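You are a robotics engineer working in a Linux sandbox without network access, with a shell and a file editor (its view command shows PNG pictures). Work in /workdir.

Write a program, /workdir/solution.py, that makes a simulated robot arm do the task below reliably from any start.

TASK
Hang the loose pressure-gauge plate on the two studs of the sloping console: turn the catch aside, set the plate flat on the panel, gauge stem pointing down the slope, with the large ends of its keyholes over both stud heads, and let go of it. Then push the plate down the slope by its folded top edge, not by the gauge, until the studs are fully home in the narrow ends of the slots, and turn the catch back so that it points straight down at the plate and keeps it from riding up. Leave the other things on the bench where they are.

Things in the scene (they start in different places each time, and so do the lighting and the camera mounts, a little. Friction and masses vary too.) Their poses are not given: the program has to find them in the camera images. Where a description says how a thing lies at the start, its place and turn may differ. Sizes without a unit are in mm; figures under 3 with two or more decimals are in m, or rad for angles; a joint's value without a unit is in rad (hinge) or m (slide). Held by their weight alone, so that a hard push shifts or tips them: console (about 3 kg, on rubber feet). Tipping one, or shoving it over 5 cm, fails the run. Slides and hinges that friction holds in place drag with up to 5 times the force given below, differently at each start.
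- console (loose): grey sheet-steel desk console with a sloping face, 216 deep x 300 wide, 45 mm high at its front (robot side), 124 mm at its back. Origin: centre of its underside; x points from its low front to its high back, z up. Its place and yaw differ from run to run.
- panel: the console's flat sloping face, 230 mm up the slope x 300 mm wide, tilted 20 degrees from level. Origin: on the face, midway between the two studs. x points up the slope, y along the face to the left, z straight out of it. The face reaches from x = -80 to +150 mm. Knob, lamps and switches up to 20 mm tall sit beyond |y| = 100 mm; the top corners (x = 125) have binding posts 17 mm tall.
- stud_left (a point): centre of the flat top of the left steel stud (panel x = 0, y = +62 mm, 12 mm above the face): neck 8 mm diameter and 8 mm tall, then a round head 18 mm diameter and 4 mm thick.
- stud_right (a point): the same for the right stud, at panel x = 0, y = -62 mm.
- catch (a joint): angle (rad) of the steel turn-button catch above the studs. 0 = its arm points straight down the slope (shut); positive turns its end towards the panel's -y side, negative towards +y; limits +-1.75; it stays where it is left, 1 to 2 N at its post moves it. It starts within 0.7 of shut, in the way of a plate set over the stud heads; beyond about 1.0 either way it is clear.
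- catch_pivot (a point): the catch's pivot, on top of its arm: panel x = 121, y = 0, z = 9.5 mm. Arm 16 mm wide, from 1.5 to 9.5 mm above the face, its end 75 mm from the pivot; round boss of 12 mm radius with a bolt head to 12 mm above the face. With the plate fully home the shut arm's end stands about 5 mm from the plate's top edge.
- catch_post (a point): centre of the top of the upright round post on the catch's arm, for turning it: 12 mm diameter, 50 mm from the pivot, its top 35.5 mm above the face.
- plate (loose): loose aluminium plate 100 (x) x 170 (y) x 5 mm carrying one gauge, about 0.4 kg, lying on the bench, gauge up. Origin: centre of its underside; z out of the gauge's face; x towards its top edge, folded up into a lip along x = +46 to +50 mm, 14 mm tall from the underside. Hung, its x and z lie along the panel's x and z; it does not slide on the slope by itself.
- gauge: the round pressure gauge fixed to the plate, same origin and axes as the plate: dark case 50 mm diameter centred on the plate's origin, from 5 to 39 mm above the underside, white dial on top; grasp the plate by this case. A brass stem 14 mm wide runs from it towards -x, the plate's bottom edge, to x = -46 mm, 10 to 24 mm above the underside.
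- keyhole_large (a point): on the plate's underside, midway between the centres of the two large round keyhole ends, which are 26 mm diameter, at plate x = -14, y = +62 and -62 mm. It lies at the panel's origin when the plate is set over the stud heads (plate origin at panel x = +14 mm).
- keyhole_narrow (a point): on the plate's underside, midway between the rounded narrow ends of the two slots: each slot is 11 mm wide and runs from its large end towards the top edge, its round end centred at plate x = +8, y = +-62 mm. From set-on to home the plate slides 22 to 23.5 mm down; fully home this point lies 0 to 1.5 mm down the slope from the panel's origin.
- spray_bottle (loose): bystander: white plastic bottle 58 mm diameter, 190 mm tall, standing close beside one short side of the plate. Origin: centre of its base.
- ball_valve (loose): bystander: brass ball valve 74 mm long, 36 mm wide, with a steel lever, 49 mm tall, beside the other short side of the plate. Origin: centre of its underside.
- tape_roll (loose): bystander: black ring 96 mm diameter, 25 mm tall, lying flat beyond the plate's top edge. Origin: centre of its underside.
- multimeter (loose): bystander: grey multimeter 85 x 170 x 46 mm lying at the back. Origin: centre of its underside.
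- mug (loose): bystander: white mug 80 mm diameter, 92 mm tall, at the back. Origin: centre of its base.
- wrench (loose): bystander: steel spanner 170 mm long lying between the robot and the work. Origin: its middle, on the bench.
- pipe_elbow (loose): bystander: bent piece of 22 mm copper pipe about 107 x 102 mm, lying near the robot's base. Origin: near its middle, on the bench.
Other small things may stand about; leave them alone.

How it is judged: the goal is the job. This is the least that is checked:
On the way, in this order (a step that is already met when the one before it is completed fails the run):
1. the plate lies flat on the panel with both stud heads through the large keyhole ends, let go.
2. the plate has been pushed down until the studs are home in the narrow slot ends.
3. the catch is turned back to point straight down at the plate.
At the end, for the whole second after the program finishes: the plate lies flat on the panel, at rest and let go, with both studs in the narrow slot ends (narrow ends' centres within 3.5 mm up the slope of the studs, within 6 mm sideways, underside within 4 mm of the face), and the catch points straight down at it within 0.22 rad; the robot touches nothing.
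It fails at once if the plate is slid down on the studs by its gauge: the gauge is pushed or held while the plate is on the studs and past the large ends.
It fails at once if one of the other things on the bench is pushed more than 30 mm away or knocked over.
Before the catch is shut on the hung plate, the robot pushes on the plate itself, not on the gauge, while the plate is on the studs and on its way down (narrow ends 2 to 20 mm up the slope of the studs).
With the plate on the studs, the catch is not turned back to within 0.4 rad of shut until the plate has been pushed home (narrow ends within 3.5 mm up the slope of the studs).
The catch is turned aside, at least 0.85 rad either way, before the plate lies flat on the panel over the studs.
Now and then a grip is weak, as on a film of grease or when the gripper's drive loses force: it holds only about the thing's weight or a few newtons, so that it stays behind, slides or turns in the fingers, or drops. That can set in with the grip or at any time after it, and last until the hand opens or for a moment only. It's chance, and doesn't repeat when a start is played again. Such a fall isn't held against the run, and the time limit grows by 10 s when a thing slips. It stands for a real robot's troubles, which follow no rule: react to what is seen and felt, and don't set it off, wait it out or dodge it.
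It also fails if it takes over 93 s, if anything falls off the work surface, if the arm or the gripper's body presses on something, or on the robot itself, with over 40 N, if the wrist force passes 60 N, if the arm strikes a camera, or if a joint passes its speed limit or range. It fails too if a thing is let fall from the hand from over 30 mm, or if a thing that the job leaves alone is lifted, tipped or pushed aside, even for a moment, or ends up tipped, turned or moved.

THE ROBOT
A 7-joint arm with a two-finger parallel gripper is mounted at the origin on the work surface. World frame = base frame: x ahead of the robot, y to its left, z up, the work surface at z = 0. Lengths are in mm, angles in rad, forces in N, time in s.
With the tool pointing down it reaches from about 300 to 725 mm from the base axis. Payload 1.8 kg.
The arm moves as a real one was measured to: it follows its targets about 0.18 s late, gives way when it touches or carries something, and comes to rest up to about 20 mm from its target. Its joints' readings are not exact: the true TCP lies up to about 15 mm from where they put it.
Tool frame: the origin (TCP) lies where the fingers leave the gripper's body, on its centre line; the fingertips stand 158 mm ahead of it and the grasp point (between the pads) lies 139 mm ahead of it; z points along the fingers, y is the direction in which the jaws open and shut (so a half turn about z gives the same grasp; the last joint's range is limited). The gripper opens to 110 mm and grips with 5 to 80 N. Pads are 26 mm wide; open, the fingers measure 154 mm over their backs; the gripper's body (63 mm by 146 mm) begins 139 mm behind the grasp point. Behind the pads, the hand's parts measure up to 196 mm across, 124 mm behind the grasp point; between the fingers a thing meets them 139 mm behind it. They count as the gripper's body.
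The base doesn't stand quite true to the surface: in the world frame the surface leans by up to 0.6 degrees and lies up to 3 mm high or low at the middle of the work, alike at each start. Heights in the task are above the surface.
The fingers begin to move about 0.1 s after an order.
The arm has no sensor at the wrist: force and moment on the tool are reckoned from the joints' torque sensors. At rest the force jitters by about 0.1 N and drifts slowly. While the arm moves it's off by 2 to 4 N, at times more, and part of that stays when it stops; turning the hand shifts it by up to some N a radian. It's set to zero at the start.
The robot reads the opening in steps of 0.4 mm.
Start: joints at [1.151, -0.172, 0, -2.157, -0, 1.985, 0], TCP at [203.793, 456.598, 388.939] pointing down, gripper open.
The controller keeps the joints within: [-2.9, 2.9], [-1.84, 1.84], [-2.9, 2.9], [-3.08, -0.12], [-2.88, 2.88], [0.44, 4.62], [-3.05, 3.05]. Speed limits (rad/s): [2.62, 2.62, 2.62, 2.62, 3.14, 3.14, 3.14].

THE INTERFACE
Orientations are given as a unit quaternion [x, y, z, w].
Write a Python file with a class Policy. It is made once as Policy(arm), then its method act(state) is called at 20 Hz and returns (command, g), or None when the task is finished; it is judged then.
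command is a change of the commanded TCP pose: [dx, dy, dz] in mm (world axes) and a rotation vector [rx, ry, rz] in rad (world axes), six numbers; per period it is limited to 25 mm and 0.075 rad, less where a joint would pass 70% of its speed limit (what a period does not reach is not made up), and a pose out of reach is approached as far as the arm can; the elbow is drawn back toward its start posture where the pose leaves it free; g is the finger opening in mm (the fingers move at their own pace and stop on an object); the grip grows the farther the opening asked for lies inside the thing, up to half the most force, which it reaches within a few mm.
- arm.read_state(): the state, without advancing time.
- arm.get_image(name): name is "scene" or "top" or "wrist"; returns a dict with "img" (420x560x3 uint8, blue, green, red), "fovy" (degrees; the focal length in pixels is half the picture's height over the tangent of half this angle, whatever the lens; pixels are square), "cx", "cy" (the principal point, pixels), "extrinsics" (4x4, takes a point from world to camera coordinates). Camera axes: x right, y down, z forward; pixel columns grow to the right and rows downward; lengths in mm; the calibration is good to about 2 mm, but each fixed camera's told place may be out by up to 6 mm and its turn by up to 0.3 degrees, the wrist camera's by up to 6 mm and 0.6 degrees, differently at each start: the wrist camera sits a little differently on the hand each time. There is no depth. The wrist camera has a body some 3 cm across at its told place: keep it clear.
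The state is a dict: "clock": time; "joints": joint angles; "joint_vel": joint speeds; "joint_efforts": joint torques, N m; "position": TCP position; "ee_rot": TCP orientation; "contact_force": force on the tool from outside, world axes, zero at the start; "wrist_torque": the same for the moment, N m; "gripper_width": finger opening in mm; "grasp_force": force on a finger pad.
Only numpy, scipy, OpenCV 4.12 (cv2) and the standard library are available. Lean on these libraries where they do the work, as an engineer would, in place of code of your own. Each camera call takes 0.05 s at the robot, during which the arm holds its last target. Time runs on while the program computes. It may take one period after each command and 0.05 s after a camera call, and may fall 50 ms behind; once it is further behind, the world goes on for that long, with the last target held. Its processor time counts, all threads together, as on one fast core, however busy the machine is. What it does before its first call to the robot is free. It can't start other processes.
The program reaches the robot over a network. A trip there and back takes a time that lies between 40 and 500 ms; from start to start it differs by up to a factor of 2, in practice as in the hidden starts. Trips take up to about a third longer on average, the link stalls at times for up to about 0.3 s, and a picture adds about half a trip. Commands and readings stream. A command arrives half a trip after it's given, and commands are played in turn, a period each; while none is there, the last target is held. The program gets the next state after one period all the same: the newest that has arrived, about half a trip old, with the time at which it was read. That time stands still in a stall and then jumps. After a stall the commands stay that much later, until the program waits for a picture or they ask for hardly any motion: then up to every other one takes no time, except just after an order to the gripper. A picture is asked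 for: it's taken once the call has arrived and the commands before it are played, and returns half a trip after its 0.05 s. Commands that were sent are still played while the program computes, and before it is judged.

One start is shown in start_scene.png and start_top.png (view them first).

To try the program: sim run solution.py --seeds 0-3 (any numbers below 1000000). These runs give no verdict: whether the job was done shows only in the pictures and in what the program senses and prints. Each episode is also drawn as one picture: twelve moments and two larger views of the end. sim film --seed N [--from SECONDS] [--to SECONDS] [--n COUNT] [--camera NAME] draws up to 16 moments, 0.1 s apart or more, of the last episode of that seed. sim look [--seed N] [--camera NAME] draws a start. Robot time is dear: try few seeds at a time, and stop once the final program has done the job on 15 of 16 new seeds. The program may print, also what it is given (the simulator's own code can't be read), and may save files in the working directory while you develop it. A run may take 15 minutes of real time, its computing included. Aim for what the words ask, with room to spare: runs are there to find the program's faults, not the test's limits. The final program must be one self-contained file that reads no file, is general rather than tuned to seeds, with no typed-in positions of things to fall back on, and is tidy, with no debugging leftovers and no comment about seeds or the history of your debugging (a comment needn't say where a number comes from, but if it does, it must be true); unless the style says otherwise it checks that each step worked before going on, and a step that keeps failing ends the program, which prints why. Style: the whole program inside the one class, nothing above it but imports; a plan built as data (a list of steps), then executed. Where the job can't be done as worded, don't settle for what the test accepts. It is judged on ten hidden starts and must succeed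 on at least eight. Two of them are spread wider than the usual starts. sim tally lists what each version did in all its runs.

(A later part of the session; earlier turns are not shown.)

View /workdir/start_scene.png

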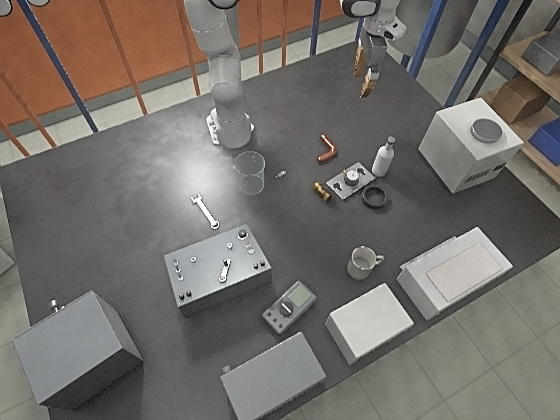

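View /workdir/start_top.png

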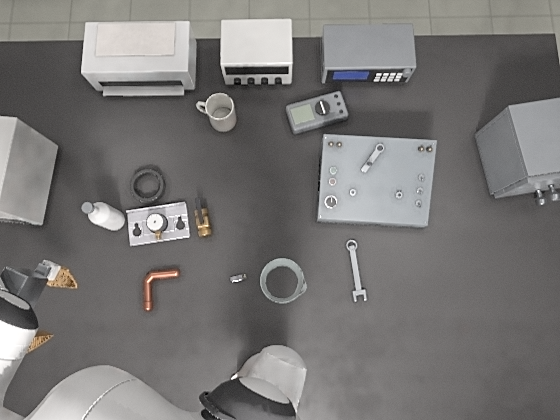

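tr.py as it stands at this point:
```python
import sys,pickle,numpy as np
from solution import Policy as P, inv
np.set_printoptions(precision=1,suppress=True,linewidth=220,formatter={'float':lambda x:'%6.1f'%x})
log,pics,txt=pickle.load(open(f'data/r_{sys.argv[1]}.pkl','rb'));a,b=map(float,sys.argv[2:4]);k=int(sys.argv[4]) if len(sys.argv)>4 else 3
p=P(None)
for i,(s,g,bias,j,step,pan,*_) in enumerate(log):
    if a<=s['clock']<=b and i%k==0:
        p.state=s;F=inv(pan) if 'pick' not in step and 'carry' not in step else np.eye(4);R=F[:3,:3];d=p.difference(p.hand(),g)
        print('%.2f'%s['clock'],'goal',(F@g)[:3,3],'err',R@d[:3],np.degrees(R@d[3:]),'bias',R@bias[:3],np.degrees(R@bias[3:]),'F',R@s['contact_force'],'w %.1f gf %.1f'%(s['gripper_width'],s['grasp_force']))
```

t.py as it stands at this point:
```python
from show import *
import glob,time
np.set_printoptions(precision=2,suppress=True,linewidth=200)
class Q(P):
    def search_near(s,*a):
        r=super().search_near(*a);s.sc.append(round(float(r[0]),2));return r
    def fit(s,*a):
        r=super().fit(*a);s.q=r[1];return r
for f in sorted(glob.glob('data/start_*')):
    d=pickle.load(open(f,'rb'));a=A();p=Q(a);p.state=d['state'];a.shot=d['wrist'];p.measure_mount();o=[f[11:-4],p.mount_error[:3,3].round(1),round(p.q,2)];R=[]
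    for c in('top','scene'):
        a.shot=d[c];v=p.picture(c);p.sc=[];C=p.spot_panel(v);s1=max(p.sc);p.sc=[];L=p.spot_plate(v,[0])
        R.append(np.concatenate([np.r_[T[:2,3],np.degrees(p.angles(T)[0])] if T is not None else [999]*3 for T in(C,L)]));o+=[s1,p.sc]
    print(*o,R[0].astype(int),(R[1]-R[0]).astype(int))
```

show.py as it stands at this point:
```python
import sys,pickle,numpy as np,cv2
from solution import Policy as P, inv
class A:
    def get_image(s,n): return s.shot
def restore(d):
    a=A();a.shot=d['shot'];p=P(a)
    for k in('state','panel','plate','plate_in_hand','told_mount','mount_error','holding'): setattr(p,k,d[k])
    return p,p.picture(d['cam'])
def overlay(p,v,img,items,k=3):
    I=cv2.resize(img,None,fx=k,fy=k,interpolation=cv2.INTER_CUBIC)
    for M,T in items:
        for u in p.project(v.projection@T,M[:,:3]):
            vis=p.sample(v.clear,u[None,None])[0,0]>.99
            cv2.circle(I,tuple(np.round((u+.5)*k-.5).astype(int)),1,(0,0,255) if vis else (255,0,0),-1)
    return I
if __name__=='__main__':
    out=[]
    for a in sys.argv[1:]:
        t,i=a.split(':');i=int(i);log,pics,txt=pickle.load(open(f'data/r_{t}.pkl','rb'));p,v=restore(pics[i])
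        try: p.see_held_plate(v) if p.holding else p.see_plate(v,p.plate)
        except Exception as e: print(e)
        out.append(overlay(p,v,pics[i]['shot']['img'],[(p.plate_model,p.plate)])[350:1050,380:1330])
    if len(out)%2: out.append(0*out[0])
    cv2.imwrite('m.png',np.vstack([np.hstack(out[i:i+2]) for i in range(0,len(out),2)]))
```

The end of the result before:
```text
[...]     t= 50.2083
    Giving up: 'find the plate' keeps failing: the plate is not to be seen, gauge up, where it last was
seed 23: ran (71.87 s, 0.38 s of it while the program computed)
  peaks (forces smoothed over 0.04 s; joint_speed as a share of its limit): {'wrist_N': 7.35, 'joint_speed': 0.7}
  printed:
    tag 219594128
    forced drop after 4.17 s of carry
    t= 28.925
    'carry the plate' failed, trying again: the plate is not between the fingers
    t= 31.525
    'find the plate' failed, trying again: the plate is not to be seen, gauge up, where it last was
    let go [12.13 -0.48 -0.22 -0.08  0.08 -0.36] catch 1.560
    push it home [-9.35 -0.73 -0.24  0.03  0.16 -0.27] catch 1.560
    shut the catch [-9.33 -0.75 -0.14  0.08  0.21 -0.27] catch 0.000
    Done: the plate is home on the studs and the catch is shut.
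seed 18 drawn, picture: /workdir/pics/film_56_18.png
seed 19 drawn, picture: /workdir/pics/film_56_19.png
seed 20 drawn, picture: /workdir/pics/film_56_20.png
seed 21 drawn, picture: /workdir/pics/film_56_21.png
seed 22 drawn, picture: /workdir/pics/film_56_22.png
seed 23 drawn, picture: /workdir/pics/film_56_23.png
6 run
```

```bash
cd /workdir; for t in 219493259 219551108; do grep -m1 DROP data/r_$t.txt; done; sed -n '/DROP/,/push it/p' data/r_219594128.txt | tail -n +6; grep -E "REL|HUNG" data/r_219493345.txt; python3 tr.py 219551108 22.5 25 2 | cut -c1-60,130-
cat > t.py <<'E'
from show import *
R=[]
for t in sys.argv[1:]:
    log,pics,txt=pickle.load(open(f'data/r_{t}.pkl','rb'));td=[float(l.split()[0]) for l in txt if 'DROP' in l][0]
    w=[d for d in pics if d['state']['clock']>td];I=[w[0]]+[d for d in w if d['cam']=='top'][:1]+[d for d in w if d['cam']=='wrist'][1:2]
    R.append(np.hstack([d['shot']['img'] for d in I]))
cv2.imwrite('m.png',np.vstack(R))
E
python3 t.py 219493259 219551108 219594128
```

View /workdir/m.png

```text
 23.52 DROP [ 494.33 -134.14  236.18  -47.05   -6.24   -0.44]
 36.12 DROP [565.11  29.5  237.53  42.12  -7.34  -1.58]
 28.57 DROP [523.5  302.17 233.84  -9.49 -20.92   1.13]
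 28.93 FAILED the plate is not between the fingers
 29.92 == find the plate
 31.52 pic 9 wrist
 31.52   search None 0.85
 31.52   search None 0.85
 31.52 FAILED the plate is not to be seen, gauge up, where it last was
 34.36 pic 10 top
 34.36 == find the plate
 37.08 pic 11 wrist
 37.08   search [511.16 299.7   79.28  -9.23 -32.03  -0.51] 0.84
 37.08   panel [531.9  288.19  78.32  -9.49 -21.36  -0.14] 0.88
 37.08 == pick up the plate
 38.81 pic 12 wrist
 38.81   plate [506.64 307.67  80.1   -9.27 -31.77   0.52] 0.87 inhand [ -5.54   8.65 -55.88   0.2    0.06   0.98]
 42.50 pic 13 wrist
 42.50   plate [496.65 312.25 101.56  -9.22 -31.6    0.67] 0.86 inhand [-0.87 -0.1  -8.97  0.02  0.41  0.  ]
 42.50 == carry the plate
 46.16 pic 14 wrist
 46.16   plate [527.01 290.23 119.47  -9.43 -16.4   -0.17] 0.82 inhand [ -4.04  -0.07 -11.2    0.05   5.18   0.05]
 46.16   panel [529.18 294.4   78.8   -9.19 -21.09   0.46] 0.93
 46.16 == set it on the studs
 48.74 pic 15 wrist
 48.74   plate [536.71 293.91 102.53  -9.17 -20.99   0.51] 0.83 inhand [ -4.04  -0.06 -11.01   0.04   5.29   0.02]
 48.74   panel [528.21 295.36  78.46  -9.15 -20.98   0.47] 0.9
 48.74   REL [16.67  0.08 19.39 -0.02 -0.01  0.03] F [-1.46 -5.29 -1.45]
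 50.07 pic 16 wrist
 50.07   plate [535.66 293.52 101.48  -9.19 -21.01   0.46] 0.85 inhand [ -4.03  -0.08 -11.     0.05   5.25   0.04]
 50.07   panel [528.2  295.31  78.48  -9.13 -20.96   0.53] 0.9
 50.07   REL [15.38 -0.4  18.75 -0.06 -0.05 -0.1 ] F [-1.97 -4.72 -0.62]
 51.98 pic 17 wrist
 51.98   plate [539.02 292.82  82.37  -9.13 -21.01   0.44] 0.83 inhand [ -3.98  -0.22 -10.88   0.02   5.06  -0.04]
 51.98   panel [527.8  295.21  78.21  -9.1  -20.9    0.55] 0.89
 51.98   REL [12.19 -0.59 -0.19 -0.03 -0.11 -0.13] F [-9.92 -8.23  5.18]
 51.98 == let go
 54.17 pic 18 wrist
 54.17   panel [529.05 294.08  78.74  -9.16 -21.01   0.51] 0.9
 54.17   catch 1.560000000000003 0.67
 54.17   plate [540.23 291.8   82.88  -9.25 -20.93   0.18] 0.87 inhand [ -7.43   1.68 -60.6    0.14   0.71  -0.52]
 54.17   HUNG [12.13 -0.48 -0.22 -0.08  0.08 -0.36]
 54.17 == push it home
 40.99   REL [15.35 -0.89 18.77 -0.08 -0.03 -0.03] F [ 5.09 -0.18 -1.66]
 42.92   REL [13.33  0.65 -0.76 -0.07  0.49  0.23] F [ 3.58 -0.18  4.49]
 45.04   HUNG [13.28  0.52 -0.76 -0.07  0.67  0.25]
 52.17   HUNG [-9.92 -0.01 -0.81 -0.09  0.89  0.28]
 62.05   HUNG [-9.95 -0.01 -0.64 -0.02  1.07  0.2 ]
22.58 goal [ 583.5  210.0   16.2] err [  -1.0   -0.8    3.0]-0.2] F [  -1.1   -0.4    1.8] w 68.0 gf 0.0
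22.68 goal [ 583.5  210.0   16.2] err [  -1.0   -0.7    0.9]-0.2] F [  -0.4   -0.5    0.5] w 68.0 gf 0.0
22.78 goal [ 583.5  210.0   16.2] err [  -0.8   -0.6    0.2]-0.2] F [  -0.5   -0.3    0.8] w 68.0 gf 0.0
22.88 goal [ 583.5  210.0   16.2] err [  -0.5   -0.5    0.3]-0.2] F [  -1.1   -0.4    1.5] w 68.0 gf 0.0
22.98 goal [ 583.5  210.0   16.2] err [  -0.3   -0.4    0.3]-0.2] F [  -1.1   -0.5    1.1] w 61.2 gf 0.0
23.07 goal [ 583.5  210.0   16.2] err [  -0.5   -0.3    0.2]-0.2] F [  -1.2   -0.0    2.5] w 47.2 gf 40.0
23.18 goal [ 583.5  210.0   16.2] err [  -0.5   -0.3    0.2]-0.2] F [  -1.3   -0.3    3.4] w 47.2 gf 40.0
23.28 goal [ 583.5  210.0   16.2] err [  -0.5   -0.3    0.2]-0.2] F [  -0.9    0.0    1.8] w 48.0 gf 12.8
23.38 goal [ 583.5  210.0   16.5] err [  -0.4   -0.2   -0.1]-0.2] F [  -1.4   -0.0    1.7] w 48.0 gf 12.1
23.48 goal [ 583.4  210.0   18.8] err [  -0.3   -0.2   -2.3]-0.2] F [  -1.8    0.2   -0.4] w 48.0 gf 12.1
23.58 goal [ 583.3  210.1   22.6] err [   0.2    0.2   -5.1]-0.2] F [  -3.2    0.6   -0.7] w 48.0 gf 12.1
23.68 goal [ 583.2  210.1   27.2] err [   0.6    0.9   -7.2]-0.2] F [  -2.5   -0.8   -0.9] w 48.0 gf 12.1
23.78 goal [ 583.1  210.2   31.8] err [   1.1    1.6   -7.0]-0.2] F [  -0.9   -0.3   -1.5] w 47.6 gf 12.1
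23.88 goal [ 583.0  210.3   35.6] err [   1.5    2.3   -5.5]-0.2] F [  -2.3    1.4   -0.7] w 47.2 gf 12.1
23.98 goal [ 583.0  210.3   37.9] err [   1.7    2.9   -2.4]-0.2] F [  -2.5   -0.6    0.0] w 46.5 gf 12.1
24.07 goal [ 583.0  210.3   38.2] err [   1.8    3.2    1.7]-0.2] F [  -1.5    0.6   -0.4] w 45.4 gf 12.1
24.18 goal [ 583.0  210.3   38.2] err [   2.3    3.7    6.5]-0.2] F [  -2.4   -2.0    2.5] w 38.2 gf 1.0
24.28 goal [ 583.0  210.3   38.2] err [   5.6    3.5   11.9]-0.2] F [  -1.1    0.3   -0.0] w 34.4 gf 0.0
24.38 goal [ 583.0  210.3   38.2] err [   5.7    2.0   11.7]-0.2] F [   0.1    0.9    1.0] w 40.8 gf 0.0
24.48 goal [ 583.0  210.3   38.2] err [   1.9   -0.7    6.1]-0.2] F [  -1.3   -0.4    1.5] w 64.6 gf 0.0
24.58 goal [ 583.0  210.3   38.2] err [  -0.9   -2.1    0.6]-0.2] F [  -0.4    0.1   -0.0] w 67.7 gf 0.0
24.68 goal [ 582.9  210.3   39.2] err [  -2.1   -2.4   -3.7]-0.2] F [  -0.5    0.8    1.3] w 68.0 gf 0.0
24.78 goal [ 582.8  210.4   45.8] err [  -2.3   -2.3  -11.9]-0.2] F [  -0.5    0.7    1.4] w 68.0 gf 0.0
24.88 goal [ 582.5  210.6   55.7] err [  -2.0   -2.2  -21.8]-0.2] F [  -1.3    0.5    1.2] w 68.0 gf 0.0
24.98 goal [ 582.3  210.8   65.6] err [  -0.4   -1.7  -29.6]-0.2] F [  -1.8   -0.1   -0.2] w 68.0 gf 0.0
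```

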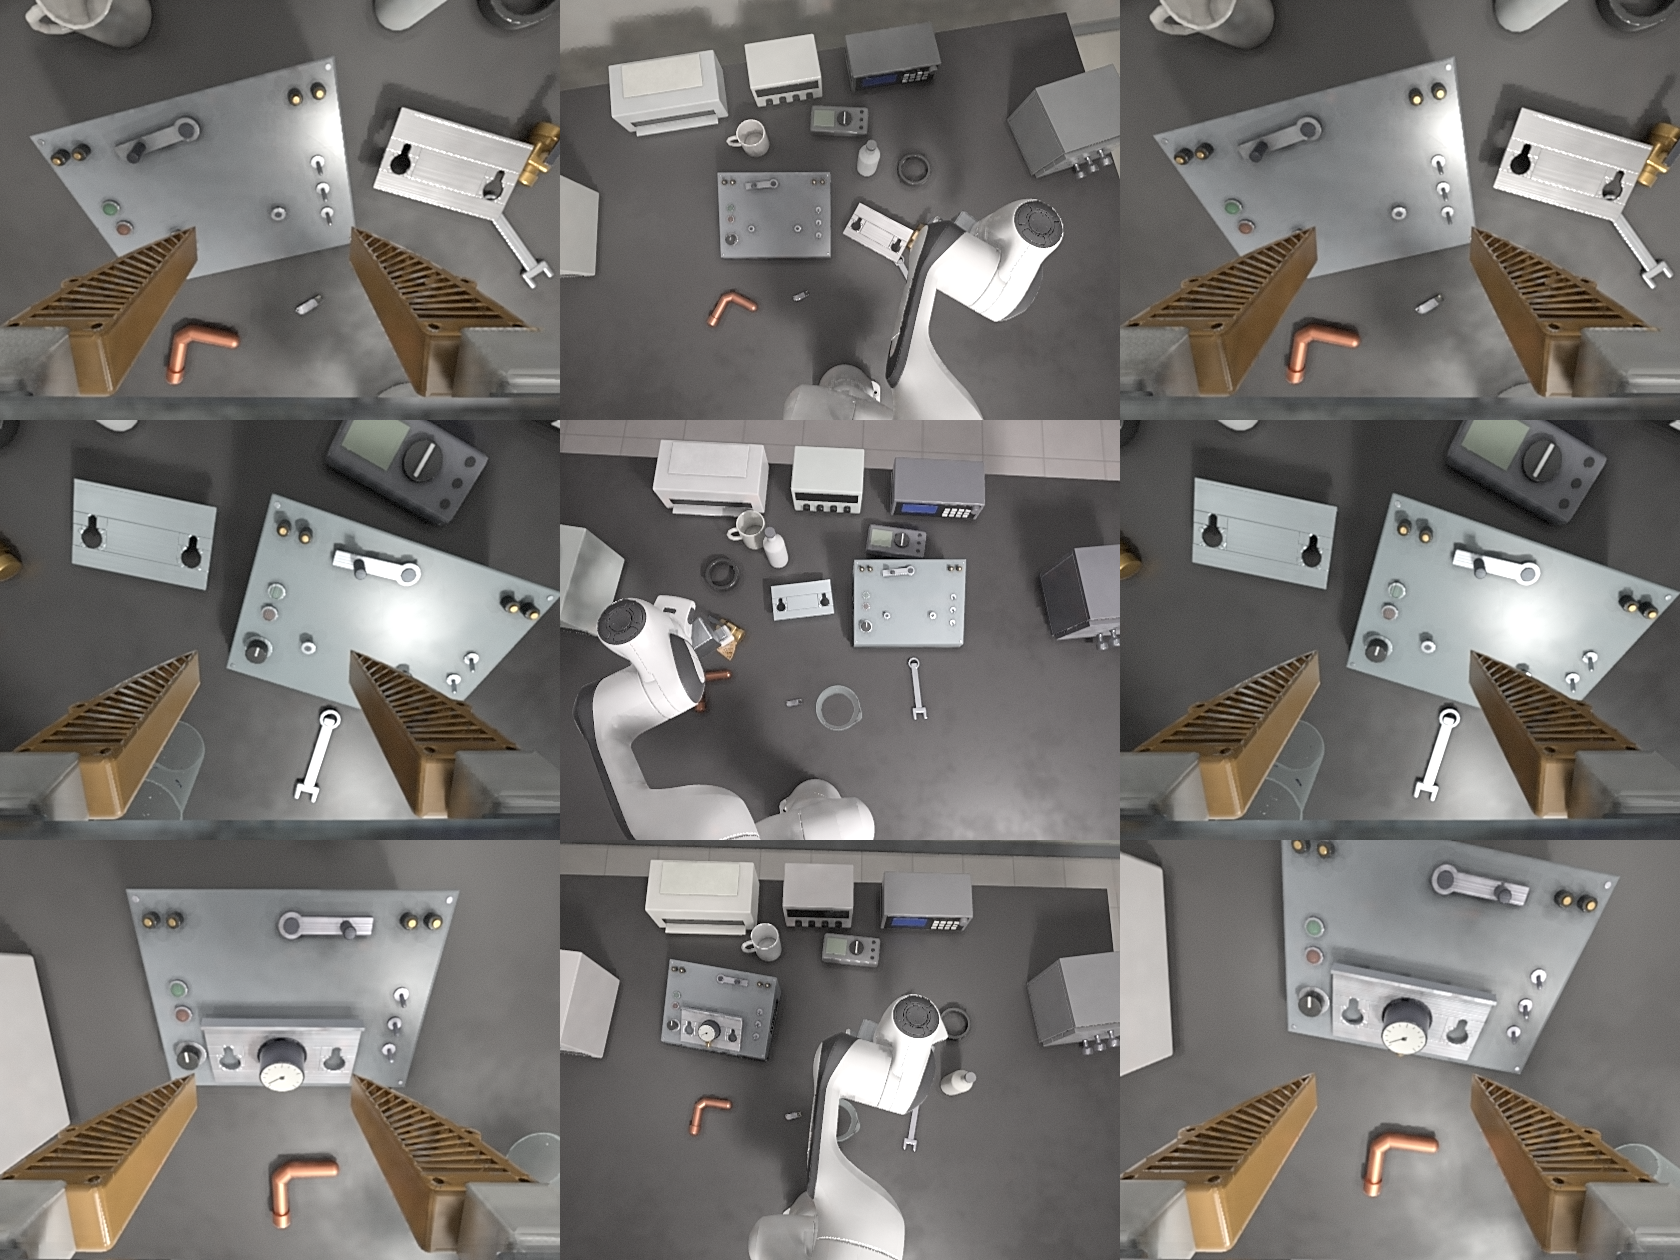

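```bash
cd /workdir; python3 tr.py 219594128 46.2 52.5 3|cut -c1-170; echo; python3 tr.py 219493345 39 43.3 3|cut -c1-170; echo;  python3 tr.py 219594128 41 46 4 | cut -c1-60,130-; python3 tr.py 219594128 31.5 37 5 | cut -c1-90
```

```text
46.49 goal [  18.6   -3.7   46.7] err [  -0.4   -0.3    4.0] [  -0.1    1.3   -0.1] bias [  -4.8   -2.0    1.6] [  -0.1    0.4   -0.2] F [  -5.3   -6.9   -1.3] w 46.1 gf 
46.64 goal [  18.3   -1.8   38.7] err [   1.6   -1.9   11.9] [  -0.3    2.4   -0.1] bias [  -4.8   -2.2    1.7] [  -0.1    0.4   -0.2] F [  -4.3   -6.2   -0.9] w 46.1 gf 
46.79 goal [  18.1   -0.3   32.1] err [   4.1   -3.0   15.0] [  -0.4    2.2   -0.2] bias [  -5.2   -2.3    1.7] [  -0.1    0.5   -0.2] F [  -2.7   -6.1   -0.2] w 46.1 gf 
46.94 goal [  18.0    0.1   30.5] err [   2.6   -2.0    9.2] [  -0.3    1.0   -0.2] bias [  -5.6   -2.3    1.5] [  -0.1    0.6   -0.2] F [  -3.0   -5.9   -1.1] w 46.1 gf 
47.08 goal [  18.0    0.1   30.5] err [  -1.3   -0.7    1.8] [  -0.1    0.3   -0.1] bias [  -5.6   -2.2    1.5] [  -0.1    0.6   -0.2] F [  -3.4   -5.8   -0.7] w 46.1 gf 
47.23 goal [  18.0    0.1   30.5] err [  -4.0   -0.8   -1.7] [  -0.2    0.6    0.0] bias [  -4.9   -2.1    1.7] [  -0.1    0.5   -0.2] F [  -2.6   -6.9   -1.2] w 46.1 gf 
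47.38 goal [  18.0    0.1   30.5] err [  -3.4    0.1   -1.5] [  -0.0    0.5    0.0] bias [  -4.3   -2.1    1.9] [  -0.0    0.4   -0.2] F [  -2.5   -5.8    0.1] w 46.1 gf 
47.53 goal [  18.0    0.1   30.5] err [  -2.6    1.0   -1.0] [   0.1    0.3    0.1] bias [  -3.8   -2.2    2.2] [  -0.1    0.4   -0.2] F [  -2.1   -5.1   -0.1] w 46.1 gf 
47.68 goal [  18.0    0.1   30.5] err [  -1.4    1.7   -0.4] [   0.2    0.2    0.1] bias [  -3.4   -2.5    2.3] [  -0.1    0.3   -0.2] F [  -2.1   -5.5   -0.5] w 46.1 gf 
47.83 goal [  18.0    0.1   30.5] err [  -0.6    2.2    0.1] [   0.2    0.1    0.1] bias [  -3.3   -2.8    2.3] [  -0.1    0.3   -0.3] F [  -1.8   -5.4    0.2] w 46.1 gf 
47.98 goal [  18.0    0.1   30.5] err [  -0.2    2.3    0.5] [   0.2    0.1    0.1] bias [  -3.2   -3.3    2.2] [  -0.2    0.3   -0.3] F [  -2.0   -5.0    0.2] w 46.1 gf 
48.14 goal [  18.0    0.1   30.5] err [   0.0    2.2    0.6] [   0.2    0.1    0.1] bias [  -3.2   -3.6    2.1] [  -0.2    0.3   -0.3] F [  -1.6   -5.0   -0.1] w 46.1 gf 
48.28 goal [  18.0    0.1   30.5] err [   0.2    1.9    0.5] [   0.2    0.0    0.1] bias [  -3.2   -4.0    2.0] [  -0.2    0.3   -0.3] F [  -1.7   -5.4   -0.6] w 46.1 gf 
48.43 goal [  18.0    0.1   30.5] err [   0.4    1.6    0.5] [   0.2    0.0    0.1] bias [  -3.3   -4.3    1.9] [  -0.3    0.3   -0.3] F [  -1.8   -5.5   -1.0] w 46.1 gf 
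48.59 goal [  18.0    0.1   30.5] err [   0.5    1.2    0.4] [   0.1    0.0    0.0] bias [  -3.4   -4.6    1.8] [  -0.3    0.3   -0.3] F [  -1.2   -5.5   -1.1] w 46.1 gf 
48.74 goal [  18.8   -0.5   30.4] err [   0.9    0.7    0.3] [   0.1   -0.0    0.0] bias [  -3.5   -4.7    1.8] [  -0.3    0.3   -0.3] F [  -1.1   -5.4   -1.2] w 46.1 gf 
49.02 goal [  18.0    0.1   30.3] err [   1.6   -0.2    0.2] [   0.0   -0.0   -0.0] bias [  -3.6   -4.8    1.7] [  -0.3    0.3   -0.3] F [  -0.4   -4.7   -0.7] w 46.1 gf 
49.16 goal [  18.0    0.1   30.3] err [   1.4   -0.4    0.1] [  -0.0   -0.0   -0.0] bias [  -3.7   -4.9    1.7] [  -0.3    0.3   -0.3] F [  -0.8   -4.7    0.1] w 46.1 gf 
49.31 goal [  18.0    0.1   30.3] err [   1.0   -0.8   -0.2] [  -0.1   -0.0   -0.1] bias [  -3.7   -4.9    1.8] [  -0.3    0.3   -0.3] F [  -0.8   -5.1   -0.1] w 46.1 gf 
49.47 goal [  18.0    0.1   30.3] err [   0.9   -0.9   -0.3] [  -0.1   -0.0   -0.1] bias [  -3.9   -4.7    1.8] [  -0.3    0.3   -0.3] F [  -0.6   -5.6    0.0] w 46.1 gf 
49.62 goal [  18.0    0.1   30.3] err [   0.9   -0.9   -0.3] [  -0.1   -0.0   -0.1] bias [  -4.1   -4.6    1.9] [  -0.3    0.3   -0.3] F [  -0.6   -5.6   -0.0] w 46.1 gf 
49.76 goal [  18.0    0.1   30.3] err [   0.9   -0.8   -0.3] [  -0.1   -0.0   -0.1] bias [  -4.2   -4.4    1.9] [  -0.3    0.3   -0.3] F [  -0.8   -5.6    0.1] w 46.1 gf 
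49.91 goal [  18.0    0.1   30.3] err [   0.7   -0.7   -0.3] [  -0.1   -0.0   -0.1] bias [  -4.4   -4.3    2.0] [  -0.3    0.3   -0.3] F [  -1.2   -5.0   -0.1] w 46.1 gf 
50.07 goal [  18.0    0.1   30.2] err [   0.5   -0.5   -0.1] [  -0.1    0.0   -0.1] bias [  -4.5   -4.2    2.0] [  -0.3    0.3   -0.3] F [  -1.5   -4.9   -0.2] w 46.1 gf 
50.18 goal [  18.0    0.1   28.8] err [   0.3   -0.4    1.3] [  -0.1    0.0   -0.0] bias [  -4.5   -4.1    2.1] [  -0.3    0.3   -0.3] F [  -1.8   -4.8   -0.3] w 46.1 gf 
50.49 goal [  18.0    0.1   26.2] err [   0.2   -0.3    3.9] [  -0.1   -0.0   -0.0] bias [  -4.5   -4.1    2.1] [  -0.3    0.3   -0.3] F [  -1.9   -5.1   -0.3] w 46.1 gf 
50.64 goal [  18.0    0.1   22.8] err [   0.2   -0.3    7.3] [  -0.1   -0.0   -0.0] bias [  -4.6   -4.0    2.1] [  -0.3    0.3   -0.3] F [  -1.6   -5.2   -1.1] w 46.1 gf 
50.79 goal [  18.0    0.1   19.1] err [   0.4   -0.5   10.7] [  -0.1   -0.1   -0.0] bias [  -4.6   -3.9    1.9] [  -0.2    0.3   -0.3] F [  -1.9   -4.8   -1.1] w 46.1 gf 
50.94 goal [  18.0    0.1   15.5] err [   0.3   -0.3   12.7] [  -0.1   -0.2   -0.0] bias [  -4.7   -3.9    1.5] [  -0.2    0.3   -0.3] F [  -2.4   -4.6   -1.2] w 46.1 gf 
51.09 goal [  18.0    0.1   12.6] err [  -0.5   -0.3   12.4] [  -0.1   -0.2    0.0] bias [  -4.7   -3.8    0.9] [  -0.2    0.3   -0.3] F [  -3.8   -5.8    0.3] w 46.1 gf 
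51.23 goal [  18.0    0.1   10.7] err [  -1.6   -0.4   10.4] [  -0.0   -0.1    0.0] bias [  -4.5   -3.8    0.4] [  -0.2    0.4   -0.3] F [  -3.6   -6.5   -1.7] w 46.1 gf 
51.39 goal [  18.0    0.1   10.3] err [  -3.0   -0.5    6.4] [  -0.0    0.0    0.1] bias [  -4.2   -3.7    0.0] [  -0.2    0.4   -0.3] F [  -4.4   -6.6   -1.3] w 46.1 gf 
51.54 goal [  18.0    0.1   10.3] err [  -3.4   -0.6    2.9] [  -0.0    0.1    0.1] bias [  -4.2   -3.7    0.0] [  -0.2    0.4   -0.3] F [  -4.2   -6.0   -0.5] w 46.1 gf 
51.68 goal [  18.0    0.1   10.3] err [  -3.1   -0.5    0.7] [  -0.0    0.1    0.0] bias [  -4.2   -3.7    0.0] [  -0.2    0.4   -0.3] F [  -6.6   -9.0    5.4] w 46.1 gf 
51.83 goal [  18.0    0.1   10.3] err [  -3.2   -0.5    0.7] [  -0.0    0.1    0.0] bias [  -4.2   -3.7    0.0] [  -0.2    0.4   -0.3] F [  -6.3   -9.3    6.2] w 46.1 gf 
51.98 goal [  18.4    0.2   10.5] err [  -3.3   -0.6    0.5] [  -0.0    0.1    0.1] bias [  -4.2   -3.7    0.0] [  -0.2    0.4   -0.3] F [  -5.8   -9.7    9.4] w 46.1 gf 
52.42 goal [  18.4    0.2   10.5] err [  -3.3   -0.6    0.5] [  -0.0    0.2    0.0] bias [  -4.2   -3.7    0.0] [  -0.2    0.4   -0.3] F [  -5.3   -9.4    9.6] w 46.1 gf 

39.09 goal [  14.7   -0.1   30.9] err [  -1.0   -1.9   11.5] [  -0.1   -0.1   -0.3] bias [  -4.5    2.3   -1.0] [   0.1    0.3   -0.4] F [   1.8   -3.1   -1.9] w 47.2 gf 
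39.24 goal [  14.7   -0.1   30.5] err [  -1.1   -0.7    3.7] [  -0.1   -0.1   -0.2] bias [  -4.4    2.5   -1.0] [   0.1    0.3   -0.4] F [   3.0   -2.5   -2.7] w 47.2 gf 
39.38 goal [  14.7   -0.1   30.5] err [  -3.2    0.4   -2.5] [  -0.1    0.3   -0.1] bias [  -4.0    2.5   -0.8] [   0.1    0.3   -0.3] F [   2.5   -2.8   -4.6] w 47.2 gf 
39.54 goal [  14.7   -0.1   30.5] err [  -3.5    0.1   -4.1] [  -0.0    0.4   -0.1] bias [  -3.3    2.4   -0.0] [   0.1    0.2   -0.3] F [   1.6   -2.2   -3.6] w 47.2 gf 
39.69 goal [  14.7   -0.1   30.5] err [  -1.5   -1.5   -2.8] [  -0.2    0.2   -0.2] bias [  -2.9    2.6    0.5] [   0.1    0.2   -0.3] F [   1.0   -0.5   -3.7] w 47.2 gf 
39.84 goal [  14.7   -0.1   30.5] err [  -0.0   -2.6   -1.8] [  -0.3    0.0   -0.1] bias [  -2.8    3.0    0.9] [   0.2    0.1   -0.2] F [   2.2    0.4   -3.0] w 47.2 gf 
39.98 goal [  14.7   -0.1   30.5] err [   0.4   -2.7   -1.5] [  -0.3   -0.0   -0.1] bias [  -2.9    3.5    1.2] [   0.2    0.2   -0.2] F [   2.1    0.6   -2.9] w 47.2 gf 
40.13 goal [  14.7   -0.1   30.5] err [   0.5   -2.4   -1.4] [  -0.3   -0.0   -0.1] bias [  -3.0    4.0    1.5] [   0.3    0.2   -0.2] F [   2.5    0.7   -3.2] w 47.2 gf 
40.28 goal [  14.7   -0.1   30.5] err [   0.4   -1.9   -1.3] [  -0.2   -0.0   -0.1] bias [  -3.1    4.3    1.7] [   0.3    0.2   -0.2] F [   3.6   -0.2   -3.8] w 47.2 gf 
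40.44 goal [  14.7   -0.1   30.5] err [   0.4   -1.5   -0.9] [  -0.1   -0.0   -0.1] bias [  -3.1    4.6    1.9] [   0.3    0.2   -0.2] F [   4.2    0.1   -3.6] w 47.2 gf 
40.59 goal [  14.7   -0.1   30.5] err [   0.5   -1.2   -0.6] [  -0.1   -0.0   -0.0] bias [  -3.2    4.8    2.0] [   0.3    0.2   -0.2] F [   4.2   -0.2   -4.0] w 47.2 gf 
40.73 goal [  14.7   -0.1   30.5] err [   0.6   -1.0   -0.4] [  -0.1   -0.0   -0.0] bias [  -3.3    5.0    2.1] [   0.3    0.2   -0.2] F [   4.1   -0.3   -4.0] w 47.2 gf 
40.89 goal [  14.7   -0.1   30.5] err [   0.6   -0.8   -0.3] [  -0.0   -0.0   -0.0] bias [  -3.4    5.2    2.2] [   0.4    0.2   -0.2] F [   4.3   -0.2   -3.4] w 47.2 gf 
41.17 goal [  14.4   -0.4   30.0] err [   0.6   -0.6    0.2] [  -0.0   -0.0   -0.0] bias [  -3.5    5.3    2.2] [   0.4    0.2   -0.2] F [   4.0   -0.4   -3.0] w 47.2 gf 
41.32 goal [  14.4   -0.3   28.2] err [   0.5   -0.6    2.1] [  -0.0   -0.0   -0.0] bias [  -3.6    5.4    2.2] [   0.4    0.2   -0.2] F [   4.0   -0.4   -3.0] w 47.2 gf 
41.48 goal [  14.4   -0.3   25.2] err [   0.2    0.2    4.6] [   0.1   -0.1    0.0] bias [  -3.7    5.5    2.2] [   0.3    0.2   -0.2] F [   3.9    0.1   -3.3] w 47.2 gf 
41.62 goal [  14.5   -0.3   21.7] err [   0.1    1.2    7.1] [   0.2   -0.1    0.0] bias [  -3.7    5.3    2.2] [   0.3    0.2   -0.2] F [   4.1   -0.1   -3.2] w 47.2 gf 
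41.77 goal [  14.6   -0.3   18.0] err [   0.3    1.3    8.4] [   0.2   -0.2    0.0] bias [  -3.8    5.1    2.2] [   0.3    0.2   -0.2] F [   4.5   -0.6   -4.3] w 47.2 gf 
41.92 goal [  14.6   -0.2   14.6] err [   0.0    1.4    8.2] [   0.1   -0.2    0.0] bias [  -3.8    4.8    2.2] [   0.3    0.3   -0.2] F [   4.4   -1.7   -3.8] w 47.2 gf 
42.07 goal [  14.6   -0.2   11.9] err [  -0.7    1.6    7.0] [   0.1   -0.1    0.0] bias [  -3.8    4.6    2.3] [   0.3    0.3   -0.2] F [   3.6   -1.4   -4.3] w 47.2 gf 
42.23 goal [  14.7   -0.2   10.6] err [  -1.4    1.8    4.6] [   0.1   -0.0    0.0] bias [  -3.6    4.3    2.3] [   0.2    0.3   -0.2] F [   2.3   -3.3   -3.5] w 47.2 gf 
42.38 goal [  14.7   -0.2   10.5] err [  -1.5    1.5    2.0] [   0.1    0.0    0.0] bias [  -3.5    4.2    2.4] [   0.2    0.3   -0.2] F [   3.3   -2.1   -4.0] w 47.2 gf 
42.52 goal [  14.7   -0.2   10.5] err [  -1.4    1.1    0.8] [   0.1    0.1    0.0] bias [  -3.5    4.2    2.4] [   0.2    0.3   -0.2] F [   3.6   -1.6   -3.7] w 47.2 gf 
42.67 goal [  14.7   -0.2   10.5] err [  -1.4    1.0    0.4] [   0.1    0.1   -0.0] bias [  -3.5    4.2    2.4] [   0.2    0.3   -0.2] F [   4.6   -1.7   -1.4] w 47.2 gf 
42.83 goal [  14.7   -0.2   10.5] err [  -1.4    1.0    0.1] [   0.1    0.1   -0.0] bias [  -3.5    4.2    2.4] [   0.2    0.3   -0.2] F [   4.9   -0.3    2.8] w 47.2 gf 
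43.19 goal [  14.6   -0.5   10.5] err [  -1.4    1.0    0.1] [   0.1    0.1   -0.0] bias [  -3.5    4.2    2.4] [   0.2    0.3   -0.2] F [   4.9   -0.2    3.5] w 47.2 gf 

41.14 goal [ 501.4  308.4   88.6] err [   0.5    0.4   -1.3]-0.2] F [  -3.8   -6.2    3.9] w 47.2 gf 40.0
41.35 goal [ 501.4  308.4   88.6] err [   0.5    0.4   -1.3]-0.2] F [  -3.8   -6.1    4.8] w 47.2 gf 40.0
41.55 goal [ 499.2  308.8   92.3] err [   2.8    0.0   -5.0]-0.2] F [  -4.0   -5.9    5.3] w 47.2 gf 40.0
41.74 goal [ 494.5  309.4   99.9] err [   7.6   -0.5  -12.4]-0.2] F [  -4.8   -6.4    2.1] w 47.2 gf 40.0
41.94 goal [ 490.6  310.0  106.3] err [  11.5   -0.7  -17.9]-0.2] F [  -2.6   -4.9   -1.2] w 47.2 gf 40.0
42.15 goal [ 490.0  310.1  107.3] err [  11.1    1.5  -14.2]-0.2] F [  -3.1   -4.8   -1.6] w 47.2 gf 40.0
42.34 goal [ 490.0  310.1  107.3] err [   8.2    4.0   -5.8]-0.3] F [  -4.1   -5.1   -1.7] w 47.2 gf 40.0
42.90 goal [ 490.0  310.1  110.0] err [   1.7    2.1   -0.4]-0.3] F [  -4.2   -4.2   -2.9] w 47.2 gf 40.0
43.10 goal [ 490.0  310.1  128.8] err [   0.6    1.4  -18.7]-0.3] F [  -3.5   -5.2   -4.1] w 47.2 gf 40.0
43.31 goal [ 490.0  310.1  158.7] err [  -0.7    0.4  -40.5]-0.3] F [  -3.7   -5.5   -3.9] w 47.2 gf 40.0
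43.50 goal [ 490.0  310.1  191.6] err [  -1.8   -0.9  -50.5]-0.3] F [  -3.9   -5.4   -3.7] w 47.2 gf 40.0
43.70 goal [ 490.0  310.1  219.5] err [   1.6    0.8  -40.5]-0.3] F [  -2.3   -6.1   -2.5] w 47.2 gf 40.0
43.90 goal [ 490.0  310.1  234.3] err [   3.7    2.1  -20.2]-0.3] F [  -3.3   -5.2   -1.5] w 47.2 gf 40.0
44.11 goal [ 494.3  307.6  235.0] err [  -2.3    4.2    2.0]-0.3] F [  -3.3   -6.1   -1.2] w 47.2 gf 40.0
44.30 goal [ 508.5  299.7  235.0] err [ -16.6   10.4    6.6]-0.3] F [  -4.6   -7.3   -2.4] w 47.2 gf 40.0
44.51 goal [ 522.7  291.7  235.0] err [ -24.4    8.1    3.7]-0.3] F [  -4.4   -5.9   -3.7] w 46.1 gf 40.0
44.71 goal [ 527.1  289.2  234.3] err [ -12.8   -0.1    5.1]-0.3] F [  -3.6   -5.1   -3.3] w 46.1 gf 40.0
44.91 goal [ 527.1  289.2  220.6] err [   2.2   -4.2   18.6]-0.3] F [  -2.1   -6.8   -2.2] w 46.1 gf 40.0
45.10 goal [ 527.1  289.2  195.4] err [   2.1   -2.4   34.1]-0.3] F [  -4.8   -5.8   -1.9] w 46.1 gf 40.0
45.31 goal [ 527.1  289.2  167.0] err [   1.0    1.3   42.0]-0.3] F [  -3.4   -4.2   -2.3] w 46.1 gf 40.0
45.50 goal [ 527.1  289.2  143.9] err [   0.3    1.2   37.1]-0.3] F [  -2.3   -5.9   -3.2] w 46.1 gf 40.0
45.71 goal [ 527.1  289.2  134.3] err [  -0.4    0.2   16.9]-0.3] F [  -2.1   -6.0   -3.3] w 46.1 gf 40.0
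45.91 goal [ 527.1  289.2  134.3] err [  -1.1    0.1    0.1]-0.3] F [  -3.6   -5.7   -3.6] w 46.1 gf 40.0
32.01 goal [  45.3    6.7  149.9] err [   1.6    4.5   -1.1] [   0.5   -1.2    0.2] bias [
32.26 goal [  43.0  -15.5  151.0] err [   3.2   26.4   -2.2] [   0.7   -1.0    0.7] bias [
32.51 goal [  36.8  -73.6  153.8] err [  10.6   68.7   -6.7] [   0.9   -0.4    1.7] bias [
32.76 goal [  28.2 -154.9  157.6] err [  17.7   96.4   -9.4] [   0.7    0.1    2.6] bias [
33.01 goal [  18.6 -246.4  162.0] err [  22.0  105.2   -7.7] [   0.8    0.4    2.8] bias [
33.27 goal [   9.2 -335.3  166.2] err [  21.5   96.0   -6.0] [   0.6    0.3    2.7] bias [
33.51 goal [   1.4 -408.8  169.8] err [  17.1   77.9   -4.4] [   0.5   -0.0    2.3] bias [
33.77 goal [  -3.4 -454.1  171.9] err [   9.0   43.7   -1.1] [   0.2   -0.3    1.5] bias [
34.01 goal [  -4.3 -462.4  172.3] err [   1.6    6.4    1.6] [   0.0   -0.4    0.5] bias [
34.27 goal [  -4.3 -462.4  172.3] err [  -0.7   -2.6    1.6] [  -0.1   -0.3    0.2] bias [
34.63 goal [  -4.2 -458.7  172.3] err [  -1.4   -3.4    0.0] [  -0.3    0.0    0.1] bias [
34.88 goal [  -3.4 -420.5  171.7] err [  -1.6  -38.5    0.8] [  -0.8    0.0   -1.8] bias [
35.13 goal [  -1.9 -351.6  170.6] err [   0.2  -73.5    1.3] [  -1.1   -0.0   -3.4] bias [
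35.39 goal [  -0.1 -264.7  169.3] err [  -0.9  -91.0    2.3] [  -1.6   -0.0   -4.3] bias [
35.64 goal [   1.8 -172.7  167.9] err [  -3.6  -97.8    3.5] [  -1.8   -0.9   -4.6] bias [
35.89 goal [   3.6  -88.4  166.7] err [  -3.5  -91.8    3.9] [  -1.6   -1.2   -4.3] bias [
36.14 goal [   5.0  -24.6  165.7] err [  -5.4  -68.3    4.1] [  -0.8   -1.1   -3.5] bias [
36.39 goal [   5.6    5.8  165.3] err [  -5.1  -31.7    2.1] [  -0.0   -0.9   -1.7] bias [
36.63 goal [   5.6    6.8  165.2] err [  -3.7    2.9   -0.4] [   0.6   -0.4   -0.2] bias [
36.89 goal [   5.6    6.8  165.2] err [   0.1    6.6   -2.6] [   0.5   -0.1   -0.1] bias [
```

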